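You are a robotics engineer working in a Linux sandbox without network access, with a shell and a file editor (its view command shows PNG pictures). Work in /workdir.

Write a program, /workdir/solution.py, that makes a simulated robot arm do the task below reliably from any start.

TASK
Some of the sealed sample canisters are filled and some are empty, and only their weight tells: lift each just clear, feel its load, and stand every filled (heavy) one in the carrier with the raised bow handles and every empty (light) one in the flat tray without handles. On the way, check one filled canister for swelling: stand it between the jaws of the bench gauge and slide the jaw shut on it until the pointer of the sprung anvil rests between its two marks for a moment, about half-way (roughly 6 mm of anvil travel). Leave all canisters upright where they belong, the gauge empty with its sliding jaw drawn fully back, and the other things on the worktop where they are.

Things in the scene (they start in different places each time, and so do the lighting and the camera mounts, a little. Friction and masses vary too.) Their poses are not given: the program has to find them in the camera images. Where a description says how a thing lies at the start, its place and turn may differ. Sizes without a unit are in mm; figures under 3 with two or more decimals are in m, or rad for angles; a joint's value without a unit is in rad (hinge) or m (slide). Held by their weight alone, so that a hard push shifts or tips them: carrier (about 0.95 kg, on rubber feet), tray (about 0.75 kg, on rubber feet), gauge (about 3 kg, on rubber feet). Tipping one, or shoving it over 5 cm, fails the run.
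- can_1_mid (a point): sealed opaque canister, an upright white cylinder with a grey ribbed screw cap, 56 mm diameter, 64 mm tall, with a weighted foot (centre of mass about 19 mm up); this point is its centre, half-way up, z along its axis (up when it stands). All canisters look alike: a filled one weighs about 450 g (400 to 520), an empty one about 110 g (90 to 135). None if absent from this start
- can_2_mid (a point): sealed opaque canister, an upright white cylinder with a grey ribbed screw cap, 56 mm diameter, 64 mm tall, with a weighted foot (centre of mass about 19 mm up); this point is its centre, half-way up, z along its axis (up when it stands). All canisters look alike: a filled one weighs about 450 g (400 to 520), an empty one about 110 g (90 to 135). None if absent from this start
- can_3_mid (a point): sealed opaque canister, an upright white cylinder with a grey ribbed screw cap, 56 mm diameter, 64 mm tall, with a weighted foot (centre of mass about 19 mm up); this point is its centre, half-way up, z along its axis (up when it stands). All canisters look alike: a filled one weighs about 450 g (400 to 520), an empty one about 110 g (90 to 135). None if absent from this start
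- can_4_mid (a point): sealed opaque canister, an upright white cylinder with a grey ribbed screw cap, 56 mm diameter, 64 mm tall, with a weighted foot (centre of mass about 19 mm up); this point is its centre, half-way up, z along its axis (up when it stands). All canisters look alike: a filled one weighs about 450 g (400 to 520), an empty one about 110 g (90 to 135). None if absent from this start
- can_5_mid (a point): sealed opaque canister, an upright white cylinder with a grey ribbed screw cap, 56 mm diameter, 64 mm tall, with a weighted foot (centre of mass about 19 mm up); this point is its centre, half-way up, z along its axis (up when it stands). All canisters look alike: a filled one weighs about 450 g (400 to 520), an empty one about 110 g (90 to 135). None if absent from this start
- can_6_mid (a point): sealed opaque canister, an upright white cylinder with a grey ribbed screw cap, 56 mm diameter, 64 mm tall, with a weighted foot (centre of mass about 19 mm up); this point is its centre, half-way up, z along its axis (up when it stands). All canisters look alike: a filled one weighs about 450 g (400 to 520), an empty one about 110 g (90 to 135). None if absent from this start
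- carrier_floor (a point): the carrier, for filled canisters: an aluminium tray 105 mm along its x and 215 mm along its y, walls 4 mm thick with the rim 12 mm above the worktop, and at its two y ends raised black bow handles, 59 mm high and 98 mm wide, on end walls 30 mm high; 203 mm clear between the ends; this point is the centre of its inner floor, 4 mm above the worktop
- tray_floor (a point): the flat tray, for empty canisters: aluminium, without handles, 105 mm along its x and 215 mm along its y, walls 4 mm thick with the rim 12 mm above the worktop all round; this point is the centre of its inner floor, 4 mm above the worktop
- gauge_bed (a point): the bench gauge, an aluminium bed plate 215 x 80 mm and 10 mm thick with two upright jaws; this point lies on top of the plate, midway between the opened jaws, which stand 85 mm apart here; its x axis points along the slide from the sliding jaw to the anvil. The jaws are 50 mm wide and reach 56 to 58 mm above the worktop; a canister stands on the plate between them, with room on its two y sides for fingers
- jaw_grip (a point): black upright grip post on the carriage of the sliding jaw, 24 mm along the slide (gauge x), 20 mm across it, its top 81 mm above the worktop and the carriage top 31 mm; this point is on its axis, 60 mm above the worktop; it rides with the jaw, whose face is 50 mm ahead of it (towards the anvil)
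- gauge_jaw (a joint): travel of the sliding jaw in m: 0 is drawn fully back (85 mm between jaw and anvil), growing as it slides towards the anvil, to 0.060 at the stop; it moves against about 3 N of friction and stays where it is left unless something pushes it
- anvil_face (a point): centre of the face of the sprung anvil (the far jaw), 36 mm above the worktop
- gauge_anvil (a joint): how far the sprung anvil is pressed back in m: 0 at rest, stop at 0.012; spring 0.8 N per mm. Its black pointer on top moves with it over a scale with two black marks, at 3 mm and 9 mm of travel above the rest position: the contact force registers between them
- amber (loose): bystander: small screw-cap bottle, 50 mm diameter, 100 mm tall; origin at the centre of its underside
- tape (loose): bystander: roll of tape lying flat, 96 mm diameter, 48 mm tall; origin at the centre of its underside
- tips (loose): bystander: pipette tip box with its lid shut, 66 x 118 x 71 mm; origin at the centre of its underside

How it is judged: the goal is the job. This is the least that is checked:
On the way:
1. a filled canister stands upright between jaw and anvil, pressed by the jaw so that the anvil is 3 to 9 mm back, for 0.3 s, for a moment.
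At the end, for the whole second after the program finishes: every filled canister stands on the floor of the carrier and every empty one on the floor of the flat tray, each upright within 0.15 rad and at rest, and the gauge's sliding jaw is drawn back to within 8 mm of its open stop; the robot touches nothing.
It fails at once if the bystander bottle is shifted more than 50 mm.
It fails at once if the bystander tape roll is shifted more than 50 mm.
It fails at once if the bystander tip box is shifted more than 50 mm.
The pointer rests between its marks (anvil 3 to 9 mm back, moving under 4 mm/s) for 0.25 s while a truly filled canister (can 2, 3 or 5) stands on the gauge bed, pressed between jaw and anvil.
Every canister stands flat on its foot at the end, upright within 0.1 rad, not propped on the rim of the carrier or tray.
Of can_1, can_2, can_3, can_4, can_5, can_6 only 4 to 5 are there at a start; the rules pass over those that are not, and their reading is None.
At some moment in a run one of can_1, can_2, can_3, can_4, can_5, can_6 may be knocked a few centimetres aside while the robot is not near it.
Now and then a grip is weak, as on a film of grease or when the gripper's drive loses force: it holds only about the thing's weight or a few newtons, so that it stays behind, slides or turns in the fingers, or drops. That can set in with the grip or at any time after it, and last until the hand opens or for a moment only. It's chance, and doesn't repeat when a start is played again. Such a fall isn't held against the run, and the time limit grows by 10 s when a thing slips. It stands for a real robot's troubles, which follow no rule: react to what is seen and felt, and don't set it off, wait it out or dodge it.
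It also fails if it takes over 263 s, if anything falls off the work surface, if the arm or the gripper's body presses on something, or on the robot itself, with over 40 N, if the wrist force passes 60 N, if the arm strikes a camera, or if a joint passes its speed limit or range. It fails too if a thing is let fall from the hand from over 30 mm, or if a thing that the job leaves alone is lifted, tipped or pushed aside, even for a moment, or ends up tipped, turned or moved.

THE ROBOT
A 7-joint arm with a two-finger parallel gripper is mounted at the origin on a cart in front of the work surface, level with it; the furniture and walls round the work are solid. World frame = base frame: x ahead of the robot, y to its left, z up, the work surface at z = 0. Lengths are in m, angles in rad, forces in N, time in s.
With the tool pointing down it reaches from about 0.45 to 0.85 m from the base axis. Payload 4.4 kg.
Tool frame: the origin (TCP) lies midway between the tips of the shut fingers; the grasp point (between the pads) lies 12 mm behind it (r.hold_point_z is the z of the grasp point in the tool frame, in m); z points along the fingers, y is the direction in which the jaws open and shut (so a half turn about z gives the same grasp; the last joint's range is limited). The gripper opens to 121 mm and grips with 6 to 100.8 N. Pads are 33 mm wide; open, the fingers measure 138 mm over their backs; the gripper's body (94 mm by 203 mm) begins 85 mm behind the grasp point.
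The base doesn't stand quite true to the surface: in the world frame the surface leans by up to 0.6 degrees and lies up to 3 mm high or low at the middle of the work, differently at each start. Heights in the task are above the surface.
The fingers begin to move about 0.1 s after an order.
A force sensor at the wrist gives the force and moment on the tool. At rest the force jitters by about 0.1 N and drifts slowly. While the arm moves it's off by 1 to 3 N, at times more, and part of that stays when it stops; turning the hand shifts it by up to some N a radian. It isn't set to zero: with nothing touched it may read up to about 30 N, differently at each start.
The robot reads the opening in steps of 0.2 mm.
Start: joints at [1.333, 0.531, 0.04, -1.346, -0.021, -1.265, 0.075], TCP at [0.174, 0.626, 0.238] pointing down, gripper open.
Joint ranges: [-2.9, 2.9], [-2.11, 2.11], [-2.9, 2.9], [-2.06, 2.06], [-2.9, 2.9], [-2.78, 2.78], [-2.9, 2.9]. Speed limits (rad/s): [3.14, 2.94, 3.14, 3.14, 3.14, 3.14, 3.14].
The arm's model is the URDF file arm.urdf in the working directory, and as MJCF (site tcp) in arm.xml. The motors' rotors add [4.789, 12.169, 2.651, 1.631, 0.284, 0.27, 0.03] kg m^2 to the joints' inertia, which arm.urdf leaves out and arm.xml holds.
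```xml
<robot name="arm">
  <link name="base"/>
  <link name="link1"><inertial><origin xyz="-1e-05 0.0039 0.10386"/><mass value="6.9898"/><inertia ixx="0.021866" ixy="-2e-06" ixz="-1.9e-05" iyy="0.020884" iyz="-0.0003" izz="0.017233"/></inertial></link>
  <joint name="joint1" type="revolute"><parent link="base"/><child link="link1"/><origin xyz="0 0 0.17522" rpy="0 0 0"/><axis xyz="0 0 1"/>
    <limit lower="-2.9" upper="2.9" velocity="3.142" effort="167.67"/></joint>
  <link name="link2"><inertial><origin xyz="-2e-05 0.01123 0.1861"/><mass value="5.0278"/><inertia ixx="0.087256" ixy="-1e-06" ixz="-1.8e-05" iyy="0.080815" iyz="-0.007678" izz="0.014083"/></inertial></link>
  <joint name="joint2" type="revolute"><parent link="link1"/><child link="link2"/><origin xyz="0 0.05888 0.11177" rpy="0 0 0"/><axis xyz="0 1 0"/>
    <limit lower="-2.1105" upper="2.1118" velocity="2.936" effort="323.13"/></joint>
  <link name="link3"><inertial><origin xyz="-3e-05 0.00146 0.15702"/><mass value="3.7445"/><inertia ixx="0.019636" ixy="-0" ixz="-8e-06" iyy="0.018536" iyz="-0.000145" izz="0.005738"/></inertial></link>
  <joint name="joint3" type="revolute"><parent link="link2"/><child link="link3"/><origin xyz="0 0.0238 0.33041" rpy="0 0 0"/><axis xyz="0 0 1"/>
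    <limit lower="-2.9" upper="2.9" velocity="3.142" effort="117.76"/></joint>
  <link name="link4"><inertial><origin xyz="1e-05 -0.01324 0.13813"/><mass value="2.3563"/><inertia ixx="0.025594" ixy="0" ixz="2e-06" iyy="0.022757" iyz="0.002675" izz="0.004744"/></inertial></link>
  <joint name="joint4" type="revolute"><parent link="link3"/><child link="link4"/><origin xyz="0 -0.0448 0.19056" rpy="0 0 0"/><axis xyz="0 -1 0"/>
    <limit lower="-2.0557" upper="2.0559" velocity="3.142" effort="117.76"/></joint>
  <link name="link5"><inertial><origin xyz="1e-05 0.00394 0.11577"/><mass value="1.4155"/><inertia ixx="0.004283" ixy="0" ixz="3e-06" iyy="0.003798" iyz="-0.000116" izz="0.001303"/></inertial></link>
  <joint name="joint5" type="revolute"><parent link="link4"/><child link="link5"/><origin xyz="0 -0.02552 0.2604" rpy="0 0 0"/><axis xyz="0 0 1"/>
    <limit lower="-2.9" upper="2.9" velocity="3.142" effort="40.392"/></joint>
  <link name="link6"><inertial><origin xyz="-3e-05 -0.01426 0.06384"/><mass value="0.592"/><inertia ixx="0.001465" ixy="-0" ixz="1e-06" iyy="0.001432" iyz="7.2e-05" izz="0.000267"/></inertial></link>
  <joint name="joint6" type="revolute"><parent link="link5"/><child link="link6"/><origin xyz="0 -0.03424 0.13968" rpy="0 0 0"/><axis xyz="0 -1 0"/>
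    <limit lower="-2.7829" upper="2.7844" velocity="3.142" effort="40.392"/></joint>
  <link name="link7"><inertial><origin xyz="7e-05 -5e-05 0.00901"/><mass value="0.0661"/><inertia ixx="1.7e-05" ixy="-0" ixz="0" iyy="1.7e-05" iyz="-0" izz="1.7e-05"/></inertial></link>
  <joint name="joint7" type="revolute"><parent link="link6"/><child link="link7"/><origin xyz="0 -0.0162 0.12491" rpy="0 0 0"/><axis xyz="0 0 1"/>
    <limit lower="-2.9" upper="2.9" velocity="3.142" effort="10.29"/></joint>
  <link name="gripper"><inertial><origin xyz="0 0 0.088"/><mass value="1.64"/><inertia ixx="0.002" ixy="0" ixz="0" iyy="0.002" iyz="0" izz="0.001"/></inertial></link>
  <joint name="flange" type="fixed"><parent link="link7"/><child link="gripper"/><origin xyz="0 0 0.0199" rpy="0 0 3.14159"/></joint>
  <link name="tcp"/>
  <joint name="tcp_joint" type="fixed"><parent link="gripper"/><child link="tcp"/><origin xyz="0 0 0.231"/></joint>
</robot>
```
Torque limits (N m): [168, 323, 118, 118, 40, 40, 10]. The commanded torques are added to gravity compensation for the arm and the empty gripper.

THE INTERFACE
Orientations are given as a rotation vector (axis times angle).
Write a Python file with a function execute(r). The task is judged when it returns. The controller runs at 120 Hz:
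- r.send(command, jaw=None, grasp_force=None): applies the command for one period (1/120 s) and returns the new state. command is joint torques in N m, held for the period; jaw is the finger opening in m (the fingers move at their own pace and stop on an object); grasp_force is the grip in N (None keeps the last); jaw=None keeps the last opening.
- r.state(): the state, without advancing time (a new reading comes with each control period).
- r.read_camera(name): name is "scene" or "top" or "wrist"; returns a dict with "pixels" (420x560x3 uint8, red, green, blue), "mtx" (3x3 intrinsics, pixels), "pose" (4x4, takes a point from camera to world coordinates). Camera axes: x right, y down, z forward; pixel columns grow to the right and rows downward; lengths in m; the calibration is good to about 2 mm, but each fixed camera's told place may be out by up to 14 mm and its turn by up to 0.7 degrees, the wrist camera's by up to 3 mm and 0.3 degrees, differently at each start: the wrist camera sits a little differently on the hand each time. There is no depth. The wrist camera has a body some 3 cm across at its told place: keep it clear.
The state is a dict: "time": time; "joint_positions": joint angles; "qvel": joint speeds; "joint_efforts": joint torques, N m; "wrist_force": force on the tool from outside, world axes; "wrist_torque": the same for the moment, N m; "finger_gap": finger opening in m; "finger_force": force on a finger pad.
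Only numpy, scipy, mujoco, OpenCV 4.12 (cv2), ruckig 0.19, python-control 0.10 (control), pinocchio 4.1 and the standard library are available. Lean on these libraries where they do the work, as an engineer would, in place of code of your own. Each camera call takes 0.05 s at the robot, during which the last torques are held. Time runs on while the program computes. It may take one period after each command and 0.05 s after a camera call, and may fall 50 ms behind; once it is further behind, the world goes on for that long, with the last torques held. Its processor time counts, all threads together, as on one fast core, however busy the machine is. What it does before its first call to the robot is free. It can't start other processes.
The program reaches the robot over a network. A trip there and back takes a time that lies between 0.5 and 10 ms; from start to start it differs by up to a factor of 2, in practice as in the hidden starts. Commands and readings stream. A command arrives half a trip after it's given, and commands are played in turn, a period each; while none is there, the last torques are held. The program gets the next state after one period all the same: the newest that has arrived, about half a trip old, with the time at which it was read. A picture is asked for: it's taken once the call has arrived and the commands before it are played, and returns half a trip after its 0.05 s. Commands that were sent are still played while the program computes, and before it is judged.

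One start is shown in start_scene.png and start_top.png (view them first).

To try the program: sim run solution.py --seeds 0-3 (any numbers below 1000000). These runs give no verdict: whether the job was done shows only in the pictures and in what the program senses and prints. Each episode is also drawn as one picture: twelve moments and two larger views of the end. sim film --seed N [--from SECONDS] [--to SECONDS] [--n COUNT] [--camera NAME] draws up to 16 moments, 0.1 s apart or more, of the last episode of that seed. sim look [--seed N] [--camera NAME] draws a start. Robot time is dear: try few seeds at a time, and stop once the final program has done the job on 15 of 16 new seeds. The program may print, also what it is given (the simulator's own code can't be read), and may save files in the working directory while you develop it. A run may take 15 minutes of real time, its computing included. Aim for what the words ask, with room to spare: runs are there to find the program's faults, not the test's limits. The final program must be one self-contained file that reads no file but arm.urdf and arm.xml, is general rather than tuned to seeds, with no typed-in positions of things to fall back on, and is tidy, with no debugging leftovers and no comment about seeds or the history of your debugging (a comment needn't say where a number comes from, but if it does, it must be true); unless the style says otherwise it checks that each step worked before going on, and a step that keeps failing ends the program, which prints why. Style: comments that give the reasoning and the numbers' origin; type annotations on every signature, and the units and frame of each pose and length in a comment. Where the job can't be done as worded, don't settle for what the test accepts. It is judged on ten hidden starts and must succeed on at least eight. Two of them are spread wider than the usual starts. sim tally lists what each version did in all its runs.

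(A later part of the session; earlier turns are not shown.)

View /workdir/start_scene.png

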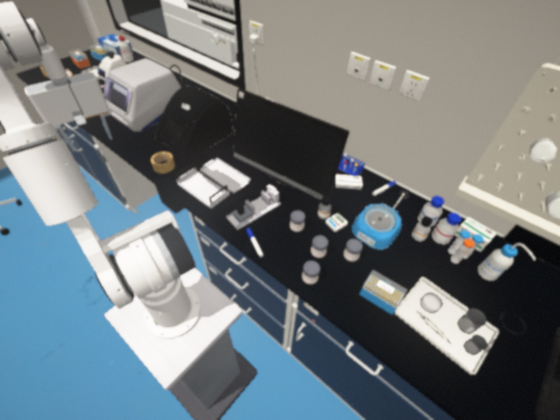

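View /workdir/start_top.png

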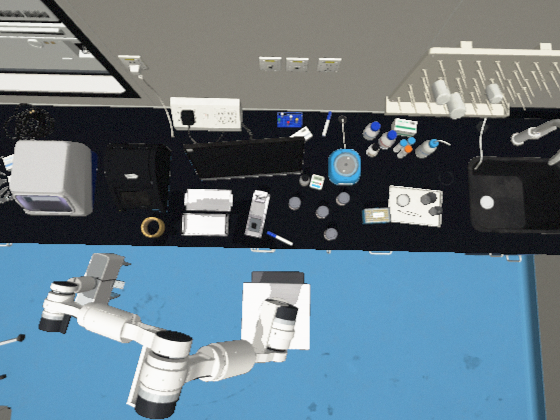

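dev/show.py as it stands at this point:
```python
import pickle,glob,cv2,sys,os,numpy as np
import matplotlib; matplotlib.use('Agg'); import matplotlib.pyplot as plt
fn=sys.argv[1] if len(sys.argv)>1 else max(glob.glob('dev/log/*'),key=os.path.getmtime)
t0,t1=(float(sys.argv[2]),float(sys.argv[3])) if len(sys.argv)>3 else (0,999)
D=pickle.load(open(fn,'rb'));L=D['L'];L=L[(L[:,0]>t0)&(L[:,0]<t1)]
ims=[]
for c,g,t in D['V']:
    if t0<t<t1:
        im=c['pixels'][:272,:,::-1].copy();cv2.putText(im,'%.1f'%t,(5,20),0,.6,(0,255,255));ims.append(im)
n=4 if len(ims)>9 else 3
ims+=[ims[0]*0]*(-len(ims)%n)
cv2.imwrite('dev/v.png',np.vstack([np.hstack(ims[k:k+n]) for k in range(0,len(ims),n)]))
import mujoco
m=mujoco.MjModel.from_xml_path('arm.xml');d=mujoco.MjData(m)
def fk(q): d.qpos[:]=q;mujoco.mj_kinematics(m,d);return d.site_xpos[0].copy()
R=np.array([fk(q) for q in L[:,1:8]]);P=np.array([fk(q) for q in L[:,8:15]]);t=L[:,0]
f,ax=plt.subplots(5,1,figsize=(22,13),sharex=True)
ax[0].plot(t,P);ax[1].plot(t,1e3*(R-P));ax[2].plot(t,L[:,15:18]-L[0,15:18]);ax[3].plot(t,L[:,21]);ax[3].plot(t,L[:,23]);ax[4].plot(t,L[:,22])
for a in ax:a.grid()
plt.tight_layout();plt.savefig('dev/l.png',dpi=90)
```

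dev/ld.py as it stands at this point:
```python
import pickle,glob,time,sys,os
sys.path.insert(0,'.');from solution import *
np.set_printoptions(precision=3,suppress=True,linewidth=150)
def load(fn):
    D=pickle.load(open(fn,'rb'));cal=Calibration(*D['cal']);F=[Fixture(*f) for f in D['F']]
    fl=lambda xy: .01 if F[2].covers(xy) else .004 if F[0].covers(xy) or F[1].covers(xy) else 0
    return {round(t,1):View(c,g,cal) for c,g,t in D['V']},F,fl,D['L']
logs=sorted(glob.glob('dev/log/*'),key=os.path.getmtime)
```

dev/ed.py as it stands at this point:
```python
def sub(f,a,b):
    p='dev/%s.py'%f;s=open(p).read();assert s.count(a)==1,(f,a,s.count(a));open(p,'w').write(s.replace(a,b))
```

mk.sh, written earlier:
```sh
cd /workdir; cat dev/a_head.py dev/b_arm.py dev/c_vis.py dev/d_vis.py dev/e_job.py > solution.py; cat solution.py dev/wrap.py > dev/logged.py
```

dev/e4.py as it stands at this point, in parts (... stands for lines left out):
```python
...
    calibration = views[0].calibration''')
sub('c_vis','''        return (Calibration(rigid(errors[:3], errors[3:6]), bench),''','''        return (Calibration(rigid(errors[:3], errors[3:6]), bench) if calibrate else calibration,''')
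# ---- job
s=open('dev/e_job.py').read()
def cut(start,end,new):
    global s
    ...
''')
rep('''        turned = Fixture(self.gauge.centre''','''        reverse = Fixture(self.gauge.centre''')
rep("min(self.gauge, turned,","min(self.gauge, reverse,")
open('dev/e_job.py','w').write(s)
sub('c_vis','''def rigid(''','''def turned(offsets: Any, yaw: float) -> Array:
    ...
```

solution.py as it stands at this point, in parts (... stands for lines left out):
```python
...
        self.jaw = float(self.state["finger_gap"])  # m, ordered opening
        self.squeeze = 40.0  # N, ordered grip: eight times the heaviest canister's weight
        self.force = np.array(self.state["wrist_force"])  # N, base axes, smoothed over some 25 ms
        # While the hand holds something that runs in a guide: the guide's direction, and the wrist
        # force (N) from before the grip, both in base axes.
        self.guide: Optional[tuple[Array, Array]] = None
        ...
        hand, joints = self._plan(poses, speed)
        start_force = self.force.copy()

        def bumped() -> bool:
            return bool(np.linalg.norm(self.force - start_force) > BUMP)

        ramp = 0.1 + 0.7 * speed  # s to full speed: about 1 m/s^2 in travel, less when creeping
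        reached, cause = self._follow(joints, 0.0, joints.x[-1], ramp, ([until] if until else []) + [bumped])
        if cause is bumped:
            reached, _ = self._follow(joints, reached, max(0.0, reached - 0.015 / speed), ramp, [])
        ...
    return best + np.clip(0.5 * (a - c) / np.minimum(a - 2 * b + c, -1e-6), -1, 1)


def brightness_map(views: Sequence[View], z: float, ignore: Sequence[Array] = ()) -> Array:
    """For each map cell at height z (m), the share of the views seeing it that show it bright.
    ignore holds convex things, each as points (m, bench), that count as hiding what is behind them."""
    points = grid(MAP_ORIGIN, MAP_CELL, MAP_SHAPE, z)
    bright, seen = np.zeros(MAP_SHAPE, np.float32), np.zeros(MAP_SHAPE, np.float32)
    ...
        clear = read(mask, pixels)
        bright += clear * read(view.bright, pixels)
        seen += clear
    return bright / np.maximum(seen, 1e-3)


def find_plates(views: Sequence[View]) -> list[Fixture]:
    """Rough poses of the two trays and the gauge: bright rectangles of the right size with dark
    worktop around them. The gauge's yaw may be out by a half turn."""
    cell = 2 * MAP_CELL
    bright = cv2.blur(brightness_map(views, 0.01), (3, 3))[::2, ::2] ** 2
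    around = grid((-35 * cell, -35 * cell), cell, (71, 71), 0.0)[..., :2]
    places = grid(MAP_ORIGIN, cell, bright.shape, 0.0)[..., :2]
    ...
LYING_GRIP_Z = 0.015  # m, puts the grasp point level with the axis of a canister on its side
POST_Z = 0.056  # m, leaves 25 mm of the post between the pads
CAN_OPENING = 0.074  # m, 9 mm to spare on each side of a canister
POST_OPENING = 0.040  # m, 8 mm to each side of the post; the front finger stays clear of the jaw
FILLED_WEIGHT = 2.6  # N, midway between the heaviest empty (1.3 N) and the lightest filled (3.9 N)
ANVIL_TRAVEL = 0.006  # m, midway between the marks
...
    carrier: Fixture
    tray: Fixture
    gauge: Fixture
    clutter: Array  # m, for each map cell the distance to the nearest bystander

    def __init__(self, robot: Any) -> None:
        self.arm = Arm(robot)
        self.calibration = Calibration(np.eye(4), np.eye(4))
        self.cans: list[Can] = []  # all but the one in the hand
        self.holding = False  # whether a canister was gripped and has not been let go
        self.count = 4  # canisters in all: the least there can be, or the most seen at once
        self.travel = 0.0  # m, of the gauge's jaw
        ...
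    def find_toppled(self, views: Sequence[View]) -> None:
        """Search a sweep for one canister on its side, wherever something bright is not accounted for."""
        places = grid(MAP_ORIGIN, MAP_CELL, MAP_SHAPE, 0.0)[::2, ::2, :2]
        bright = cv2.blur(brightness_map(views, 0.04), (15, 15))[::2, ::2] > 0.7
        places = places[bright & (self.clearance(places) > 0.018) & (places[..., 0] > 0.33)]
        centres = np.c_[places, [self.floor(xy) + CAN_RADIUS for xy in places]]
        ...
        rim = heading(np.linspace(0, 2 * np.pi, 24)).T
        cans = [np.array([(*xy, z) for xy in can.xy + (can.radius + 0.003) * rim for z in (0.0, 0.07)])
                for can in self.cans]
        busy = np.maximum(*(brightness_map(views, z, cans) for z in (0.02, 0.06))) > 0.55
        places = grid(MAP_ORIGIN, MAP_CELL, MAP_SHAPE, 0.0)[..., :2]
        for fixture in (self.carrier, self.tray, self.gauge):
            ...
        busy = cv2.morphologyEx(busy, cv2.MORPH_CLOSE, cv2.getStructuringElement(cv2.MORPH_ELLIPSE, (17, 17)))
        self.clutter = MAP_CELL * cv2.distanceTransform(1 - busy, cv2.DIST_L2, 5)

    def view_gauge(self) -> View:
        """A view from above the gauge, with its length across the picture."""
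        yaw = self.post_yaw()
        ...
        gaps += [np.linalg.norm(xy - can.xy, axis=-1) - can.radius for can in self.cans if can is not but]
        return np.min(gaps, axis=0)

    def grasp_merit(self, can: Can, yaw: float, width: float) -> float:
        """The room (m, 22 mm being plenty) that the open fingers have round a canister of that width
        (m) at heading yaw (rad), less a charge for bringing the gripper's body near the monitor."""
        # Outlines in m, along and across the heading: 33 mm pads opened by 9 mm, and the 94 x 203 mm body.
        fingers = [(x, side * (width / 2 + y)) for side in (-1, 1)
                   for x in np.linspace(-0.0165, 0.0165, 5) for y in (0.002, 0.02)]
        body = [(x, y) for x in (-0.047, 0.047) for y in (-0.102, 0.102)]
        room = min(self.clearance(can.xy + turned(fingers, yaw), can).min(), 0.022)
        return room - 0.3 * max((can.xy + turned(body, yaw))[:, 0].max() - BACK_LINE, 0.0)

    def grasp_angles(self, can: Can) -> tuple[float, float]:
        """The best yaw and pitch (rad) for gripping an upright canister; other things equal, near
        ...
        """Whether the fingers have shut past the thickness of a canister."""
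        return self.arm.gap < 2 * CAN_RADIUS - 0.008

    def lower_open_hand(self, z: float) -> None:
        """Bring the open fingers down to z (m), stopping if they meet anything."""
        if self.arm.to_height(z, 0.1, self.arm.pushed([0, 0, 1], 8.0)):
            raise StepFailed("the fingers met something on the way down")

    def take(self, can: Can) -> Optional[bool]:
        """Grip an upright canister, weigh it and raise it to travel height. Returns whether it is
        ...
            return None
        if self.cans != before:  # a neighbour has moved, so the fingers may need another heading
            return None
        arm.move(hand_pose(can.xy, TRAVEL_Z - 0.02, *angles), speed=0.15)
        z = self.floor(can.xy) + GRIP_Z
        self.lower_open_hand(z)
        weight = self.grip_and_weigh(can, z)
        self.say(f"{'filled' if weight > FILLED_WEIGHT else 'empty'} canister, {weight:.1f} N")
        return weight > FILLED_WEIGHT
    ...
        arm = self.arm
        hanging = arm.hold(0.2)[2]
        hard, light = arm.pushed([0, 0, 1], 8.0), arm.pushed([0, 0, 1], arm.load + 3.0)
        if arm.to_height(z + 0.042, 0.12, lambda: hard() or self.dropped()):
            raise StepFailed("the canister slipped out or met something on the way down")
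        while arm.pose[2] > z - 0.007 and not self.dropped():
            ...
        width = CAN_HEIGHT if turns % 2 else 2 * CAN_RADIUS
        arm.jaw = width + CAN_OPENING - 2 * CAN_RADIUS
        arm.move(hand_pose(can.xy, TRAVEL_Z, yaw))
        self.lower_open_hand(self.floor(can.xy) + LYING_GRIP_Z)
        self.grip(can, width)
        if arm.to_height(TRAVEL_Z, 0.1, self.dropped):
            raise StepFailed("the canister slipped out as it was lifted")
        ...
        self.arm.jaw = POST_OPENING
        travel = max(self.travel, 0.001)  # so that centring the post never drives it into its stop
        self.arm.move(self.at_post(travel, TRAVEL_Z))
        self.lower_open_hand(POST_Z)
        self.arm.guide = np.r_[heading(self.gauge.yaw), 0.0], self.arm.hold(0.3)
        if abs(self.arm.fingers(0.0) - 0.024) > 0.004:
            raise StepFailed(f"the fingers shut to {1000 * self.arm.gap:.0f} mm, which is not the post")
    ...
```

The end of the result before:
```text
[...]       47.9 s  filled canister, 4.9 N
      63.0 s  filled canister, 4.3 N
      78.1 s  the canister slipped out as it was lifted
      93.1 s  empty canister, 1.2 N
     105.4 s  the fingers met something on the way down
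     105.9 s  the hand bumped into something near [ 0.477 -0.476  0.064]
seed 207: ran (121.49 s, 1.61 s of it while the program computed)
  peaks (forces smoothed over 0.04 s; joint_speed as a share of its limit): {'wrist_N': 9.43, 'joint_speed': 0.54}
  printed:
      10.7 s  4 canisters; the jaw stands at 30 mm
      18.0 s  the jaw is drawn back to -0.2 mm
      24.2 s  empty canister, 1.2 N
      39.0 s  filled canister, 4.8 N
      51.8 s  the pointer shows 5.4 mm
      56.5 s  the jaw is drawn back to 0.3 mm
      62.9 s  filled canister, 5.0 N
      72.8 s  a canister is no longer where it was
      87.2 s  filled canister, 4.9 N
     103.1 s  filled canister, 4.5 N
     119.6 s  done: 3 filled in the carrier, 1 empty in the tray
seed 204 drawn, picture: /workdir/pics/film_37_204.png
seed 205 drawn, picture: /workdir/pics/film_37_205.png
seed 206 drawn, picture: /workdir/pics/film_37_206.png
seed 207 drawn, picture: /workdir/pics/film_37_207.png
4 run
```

```bash
cd /workdir; sim film --seed 206 --from 103.2 --to 106.3 --n 12 --camera wrist; sim film --seed 206 --from 103.2 --to 106.3 --n 8 --camera scene; ls -t pics | head -3
```

View /workdir/pics/film_37_206.png

```text
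picture: /workdir/pics/part_0_206.png
picture: /workdir/pics/part_1_206.png
part_1_206.png
part_0_206.png
film_37_207.png
```

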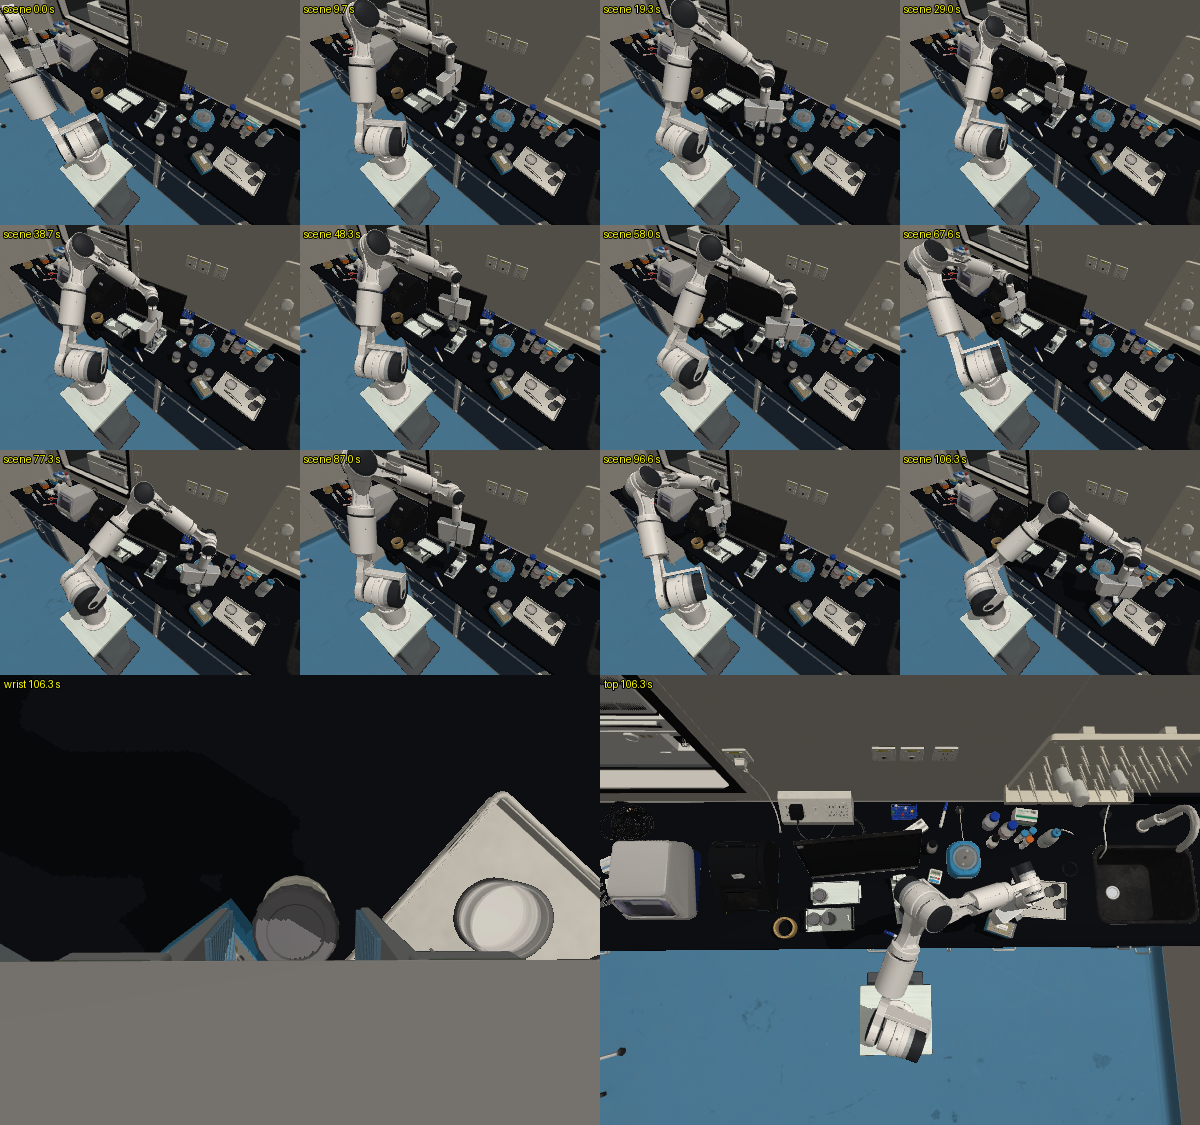

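View /workdir/pics/part_0_206.png

```bash
cd /workdir; cat solution.py > dev/s2.py; cat >> dev/s2.py <<'E'
def run(self):
    self.set_up(); print([c.xy for c in self.cans])
    c=min(self.cans,key=lambda c:c.xy[1]); a=self.grasp_angles(c); print(a)
    self.arm.jaw=CAN_OPENING; self.arm.move(hand_pose(c.xy,TRAVEL_Z,*a)); self.look()
Job.run=run
E
cat dev/wrap.py >> dev/s2.py; sim run dev/s2.py --seeds 206; python dev/show.py
cat > dev/t12.py <<'E'
from ld import *
logs=sorted(glob.glob('dev/log/*'),key=os.path.getmtime)
class R:
    def state(s): return dict(time=0,joint_positions=np.array([1.333, 0.531, 0.04, -1.346, -0.021, -1.265, 0.075]),finger_gap=.12,wrist_force=np.zeros(3),qvel=np.zeros(7))
V,F,fl,L=load(logs[-1]);S=list(V.values())[:5];j=Job(R());j.carrier,j.tray,j.gauge=F;j.take_stock(S);j.map_bystanders(S)
v=S[4];P=grid(MAP_ORIGIN,MAP_CELL,MAP_SHAPE,.07);im=v.sample(v.colour,P)[...,::-1].astype('u1').copy();im[j.clutter==0,2]=255
px=lambda p:np.int32((p-MAP_ORIGIN)/MAP_CELL)[...,::-1]
for c in j.cans:
    y=j.grasp_angles(c)[0];cv2.line(im,px(c.xy+.048*heading(y+1.57)),px(c.xy-.048*heading(y+1.57)),(0,255,0),1);print(c.xy,y,j.grasp_merit(c,y,.056))
cv2.imwrite('dev/z.png',cv2.resize(im[:200,:330][::-1,::-1],None,fx=4,fy=4))
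E
python dev/t12.py
```

View /workdir/dev/v.png

View /workdir/dev/z.png

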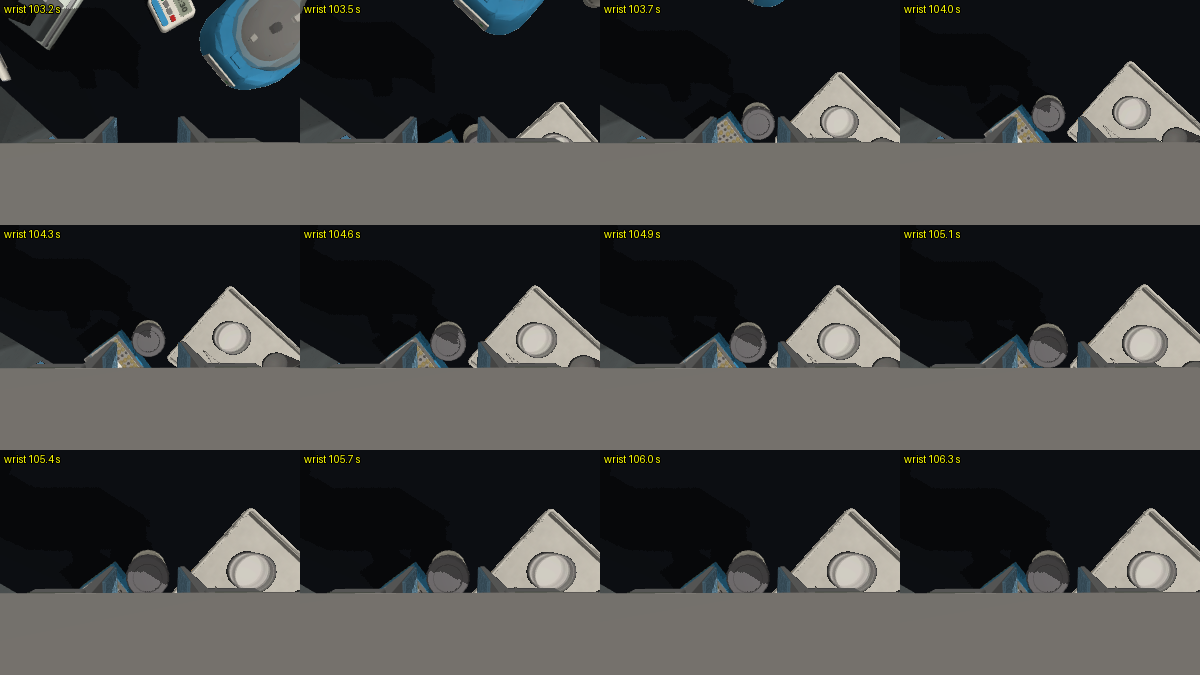

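```text
seed 206: ran (15.31 s, 0.74 s of it while the program computed)
  peaks (forces smoothed over 0.04 s; joint_speed as a share of its limit): {'wrist_N': 1.78, 'joint_speed': 0.4}
  printed:
      10.7 s  4 canisters; the jaw stands at 46 mm
    [array([ 0.50207066, -0.23532617]), array([ 0.52272382, -0.46414047]), array([ 0.50687518, -0.35976692]), array([ 0.3827504 , -0.18670126])]
    (-1.0580627893946133, 0.0)
      13.8 s  done: 0 filled in the carrier, 4 empty in the tray
    dev/log/34784163644.pkl
seed 206 drawn, picture: /workdir/pics/film_38_206.png
1 run
[ 0.502 -0.235] 0.6 0.022
[ 0.523 -0.464] -1.0580627893946133 0.01678759977221489
[ 0.507 -0.36 ] 0.6 0.022
[ 0.383 -0.187] 0.6 0.022
```

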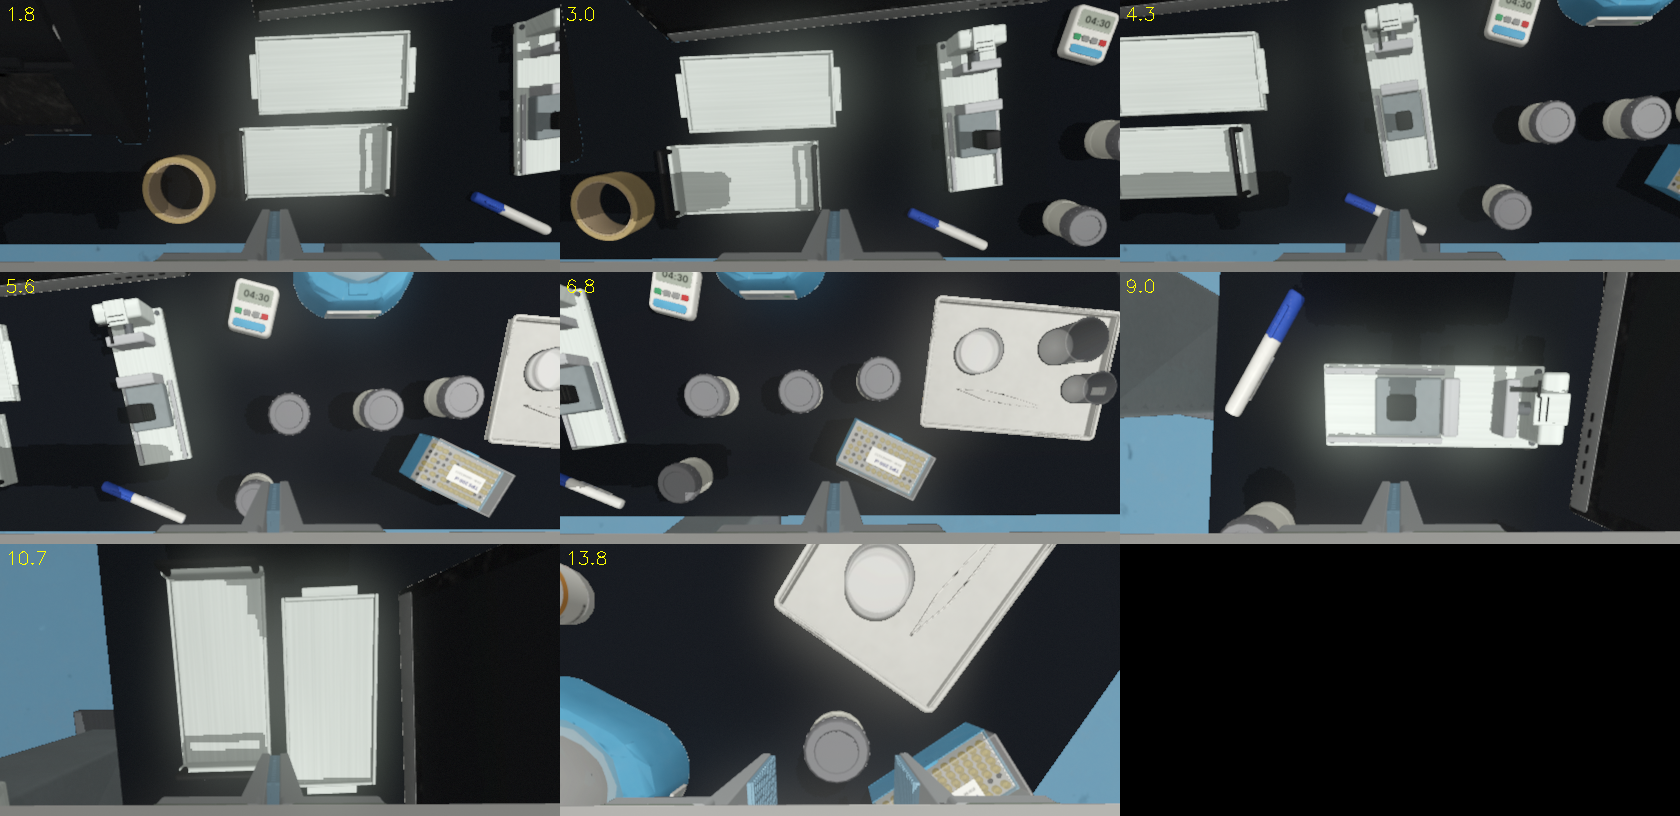

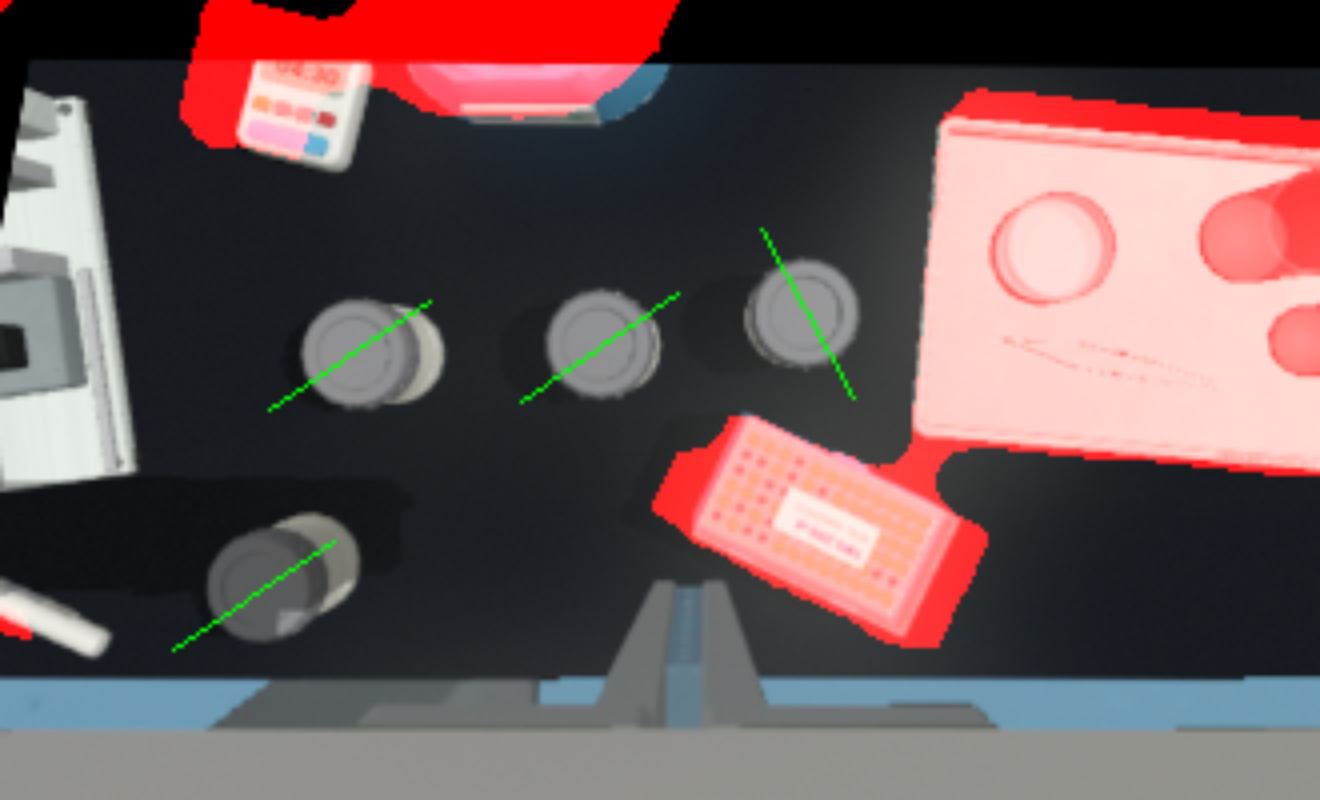

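```bash
cd /workdir; cat > dev/e5.py <<'E'
from ed import sub
sub('c_vis','''def brightness_map(views: Sequence[View], z: float, ignore: Sequence[Array] = ()) -> Array:
    """For each map cell at height z (m), the share of the views seeing it that show it bright.
''','''def tally_bright(views: Sequence[View], z: float, ignore: Sequence[Array] = ()) -> Array:
    """Two maps at height z (m): how many of the views show each cell bright, and how many see it.
''')
sub('c_vis','''    return bright / np.maximum(seen, 1e-3)
''','''    return np.array([bright, seen])


def bright_share(tally: Array) -> Array:
    """For each map cell, the share of the views seeing it that show it bright."""
    return tally[0] / np.maximum(tally[1], 1e-3)
''')
sub('c_vis','brightness_map(views, 0.01)','bright_share(tally_bright(views, 0.01))')
sub('e_job','brightness_map(views, 0.04)','bright_share(tally_bright(views, 0.04))')
s=open('dev/e_job.py').read()
a=s.index('        busy = np.maximum(');b=s.index('    def view_gauge')
s=s[:a]+'''        # Earlier sweeps, at half weight, fill in what a canister hides now.
        self.tallies = [0.5 * old + tally_bright(views, z, cans) for old, z in zip(self.tallies, (0.02, 0.06))]
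        share = np.maximum(*(bright_share(tally) for tally in self.tallies))
        places = grid(MAP_ORIGIN, MAP_CELL, MAP_SHAPE, 0.0)[..., :2]
        for fixture in (self.carrier, self.tray, self.gauge):
            share[fixture.covers(places, 0.02)] = 0.0
        share[places[..., 0] < 0.355] = 0.0  # there the floor shows past the worktop's edge
        # What most views call bright is smeared sideways by perspective; what all of them do has lost
        # its dark parts. The true outline lies between the two.
        loose, strict = (cv2.morphologyEx(np.uint8(share > least), cv2.MORPH_OPEN, np.ones((3, 3)))
                         for least in (0.55, 0.85))
        # The bottle is dim and partly behind its black cap, so a blob of its size gets its full 50 mm.
        whole = cv2.morphologyEx(loose, cv2.MORPH_CLOSE, np.ones((7, 7)))
        for outline in cv2.findContours(whole, cv2.RETR_EXTERNAL, cv2.CHAIN_APPROX_SIMPLE)[0]:
            centre, radius = cv2.minEnclosingCircle(outline)
            if 0.012 < radius * MAP_CELL < 0.035 and cv2.contourArea(outline) > radius**2:
                for busy in (loose, strict):
                    cv2.circle(busy, (round(centre[0]), round(centre[1])), round(0.026 / MAP_CELL), 1, -1)
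        self.clutter = MAP_CELL * np.mean([cv2.distanceTransform(1 - busy, cv2.DIST_L2, 5)
                                           - cv2.distanceTransform(busy, cv2.DIST_L2, 5)
                                           for busy in (loose, strict)], axis=0)

'''+s[b:]
open('dev/e_job.py','w').write(s)
sub('e_job','the distance to the nearest bystander\n','the distance to the nearest bystander, negative inside one\n')
sub('e_job','''        self.holding = False  # whether''','''        self.tallies = [np.zeros((2, *MAP_SHAPE))] * 2  # of bright cells, at two heights
        self.blocked: list[Array] = []  # hand poses at which the open fingers met something
        self.holding = False  # whether''')
sub('e_job','''        """The room (m, 22 mm being plenty) that the open fingers have round a canister of that width
        (m) at heading yaw (rad), less a charge for bringing the gripper's body near the monitor."""
        # Outlines in m, along and across the heading: 33 mm pads opened by 9 mm, and the 94 x 203 mm body.
        fingers = [(x, side * (width / 2 + y)) for side in (-1, 1)
                   for x in np.linspace(-0.0165, 0.0165, 5) for y in (0.002, 0.02)]
        body = [(x, y) for x in (-0.047, 0.047) for y in (-0.102, 0.102)]
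        room = min(self.clearance(can.xy + turned(fingers, yaw), can).min(), 0.022)
        return room - 0.3 * max((can.xy + turned(body, yaw))[:, 0].max() - BACK_LINE, 0.0)
''','''        """The fingers' room (m, 25 mm being plenty) round a canister of that width (m) at heading yaw
        (rad), less charges for bringing the gripper's body near the monitor and for a heading at which
        the fingers have already met something."""
        body = [(x, y) for x in (-0.047, 0.047) for y in (-0.102, 0.102)]  # m, tool frame
        overhang = max((can.xy + turned(body, yaw))[:, 0].max() - BACK_LINE, 0.0)
        tried = sum(np.linalg.norm(pose[:2] - can.xy) < 0.01 and abs(np.sin(pose[3] - yaw)) < 0.35
                    for pose in self.blocked)
        return min(self.finger_room(can, yaw, width), 0.025) - 0.3 * overhang - 0.02 * tried
''')
sub('e_job','''    def grasp_merit(''','''    def finger_room(self, can: Can, yaw: float, width: float) -> float:
        """The least distance (m) of other things from the fingers, 33 mm wide and about 11 mm thick,
        when they stand just clear of a canister of that width (m) at heading yaw (rad)."""
        fingers = [(x, side * (width / 2 + y)) for side in (-1, 1)
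                   for x in np.linspace(-0.0165, 0.0165, 5) for y in (SNUG, SNUG + 0.011)]
        return float(self.clearance(can.xy + turned(fingers, yaw), can).min())

    def grasp_merit(''')
sub('e_job','POST_OPENING = 0.040','SNUG = 0.004  # m to spare on each side where room is short; a close look places a cap within 1 mm\nPOST_OPENING = 0.040')
sub('e_job','''    def lower_open_hand(self, z: float) -> None:
        """Bring the open fingers down to z (m), stopping if they meet anything."""
        if self.arm.to_height(z, 0.1, self.arm.pushed([0, 0, 1], 8.0)):
            raise StepFailed("the fingers met something on the way down")
''','''    def lower_open_hand(self, z: float, speed: float = 0.05) -> None:
        """Bring the open fingers down to z (m) at speed (m/s), backing off if they meet anything. The
        arm is stiff downwards: every 10 mm/s makes a blow of about 7 N."""
        if self.arm.to_height(z, speed, self.arm.pushed([0, 0, 1], 5.0)):
            self.blocked.append(self.arm.pose)
            self.arm.to_height(TRAVEL_Z)
            raise StepFailed("the fingers met something on the way down")

    def straddle(self, can: Can, width: float, z: float) -> None:
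        """From above a canister of that width (m), bring the open fingers down round it to TCP height
        z (m). Where room is short they open less and go slowly."""
        tight = self.finger_room(can, self.arm.pose[3], width) < 0.014
        self.arm.jaw = width + (2 * SNUG if tight else CAN_OPENING - 2 * CAN_RADIUS)
        self.arm.move(hand_pose(can.xy, 0.11, *self.arm.pose[3:]), speed=0.15)  # still above the bottle
        self.lower_open_hand(z, 0.025 if tight else 0.05)
''')
sub('e_job','''        arm.move(hand_pose(can.xy, TRAVEL_Z - 0.02, *angles), speed=0.15)
        z = self.floor(can.xy) + GRIP_Z
        self.lower_open_hand(z)
''','''        z = self.floor(can.xy) + GRIP_Z
        self.straddle(can, 2 * CAN_RADIUS, z)
''')
sub('e_job','''        self.lower_open_hand(self.floor(can.xy) + LYING_GRIP_Z)
''','''        self.straddle(can, width, self.floor(can.xy) + LYING_GRIP_Z)
''')
sub('e_job','''        self.lower_open_hand(POST_Z)
''','''        self.arm.to_height(0.095)  # still above the post
        self.lower_open_hand(POST_Z)
''')
sub('e_job','z + 0.042, 0.12,','z + 0.042, 0.07,')
sub('b_arm','''        def bumped() -> bool:
            return bool(np.linalg.norm(self.force - start_force) > BUMP)
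''','''        def bumped() -> bool:
            """Coming off something changes the force too, but towards the sensor's zero."""
            return bool(np.linalg.norm(self.force - start_force) > BUMP
                        and np.linalg.norm(self.force - self.zero) > np.linalg.norm(start_force - self.zero))
''')
sub('b_arm','''        # While the hand holds something''','''        self.zero = self.force.copy()  # N, roughly what the sensor reads with nothing touched
        # While the hand holds something''')
E
python dev/e5.py; sh dev/mk.sh; awk 'length>120' solution.py; cat > dev/t12.py <<'E'
from ld import *
logs=sorted(glob.glob('dev/log/*'),key=os.path.getmtime)
class R:
    def state(s): return dict(time=0,joint_positions=np.array([1.333, 0.531, 0.04, -1.346, -0.021, -1.265, 0.075]),finger_gap=.12,wrist_force=np.zeros(3),qvel=np.zeros(7))
o=[]
for k in ('347841','264488','264765','266783','265555','292601'):
    V,F,fl,L=load([l for l in logs if k in l][0]);S=list(V.values())[:5];j=Job(R());j.carrier,j.tray,j.gauge=F;j.take_stock(S);j.map_bystanders(S)
    if k=='347841': j.cans=[Can(np.array([.477,-.476]))]
    P=grid(MAP_ORIGIN,MAP_CELL/2,(400,720),.065);im=np.where((P[...,1]<-.31)[...,None],S[4].sample(S[4].colour,P),S[3].sample(S[3].colour,P))[...,::-1].astype('u1').copy()
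    m=(j.bystander_gap(P[...,:2])<0).astype('u1');cv2.drawContours(im,cv2.findContours(m,cv2.RETR_LIST,1)[0],-1,(0,0,255),1)
    px=lambda p:np.int32((p-MAP_ORIGIN)/.001)[...,::-1]
    for c in j.cans:
        y=j.grasp_angles(c)[0];cv2.circle(im,px(c.xy),28,(255,255,0))
        for s in (-1,1): cv2.polylines(im,[px(c.xy+turned([(-.0165,s*.032),(.0165,s*.032),(.0165,s*.043),(-.0165,s*.043)],y))],True,(0,255,0))
        print(k,c.xy,round(y,2),round(j.finger_room(c,y,.056)*1e3,1))
    o.append(cv2.resize(im[::-1,::-1],None,fx=1.3,fy=1.3))
cv2.imwrite('dev/z.png',np.vstack([np.hstack(o[k:k+2]) for k in (0,2,4)]))
E
python dev/t12.py
```

View /workdir/dev/z.png

```text
347841 [ 0.477 -0.476] -0.19 -3.4
264488 [ 0.521 -0.347] 0.77 12.1
264488 [ 0.439 -0.204] 0.6 49.3
264488 [ 0.434 -0.456] -0.01 25.2
264488 [ 0.439 -0.325] 0.34 26.0
264765 [ 0.529 -0.194] 0.86 26.0
264765 [ 0.536 -0.437] 0.6 43.8
264765 [ 0.488 -0.294] 0.6 43.8
264765 [ 0.437 -0.119] 0.6 42.0
264765 [ 0.393 -0.216] 0.6 47.8
266783 [ 0.544 -0.23 ] -0.36 26.3
266783 [ 0.499 -0.152] 1.39 26.1
266783 [ 0.505 -0.334] -0.01 23.3
266783 [ 0.441 -0.275] -0.1 26.6
266783 [ 0.383 -0.184] 0.6 36.6
265555 [ 0.489 -0.048] 0.6 74.5
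265555 [ 0.501 -0.384] 0.86 25.6
265555 [ 0.485 -0.2  ] 0.77 24.8
265555 [ 0.506 -0.295] 0.86 26.5
265555 [ 0.378 -0.191] 0.6 42.9
292601 [ 0.523 -0.221] 0.6 28.3
292601 [ 0.484 -0.427] 0.6 49.2
292601 [ 0.431 -0.18 ] 0.6 28.3
292601 [ 0.434 -0.29 ] 0.6 37.6
292601 [ 0.392 -0.47 ] 0.6 41.8
```

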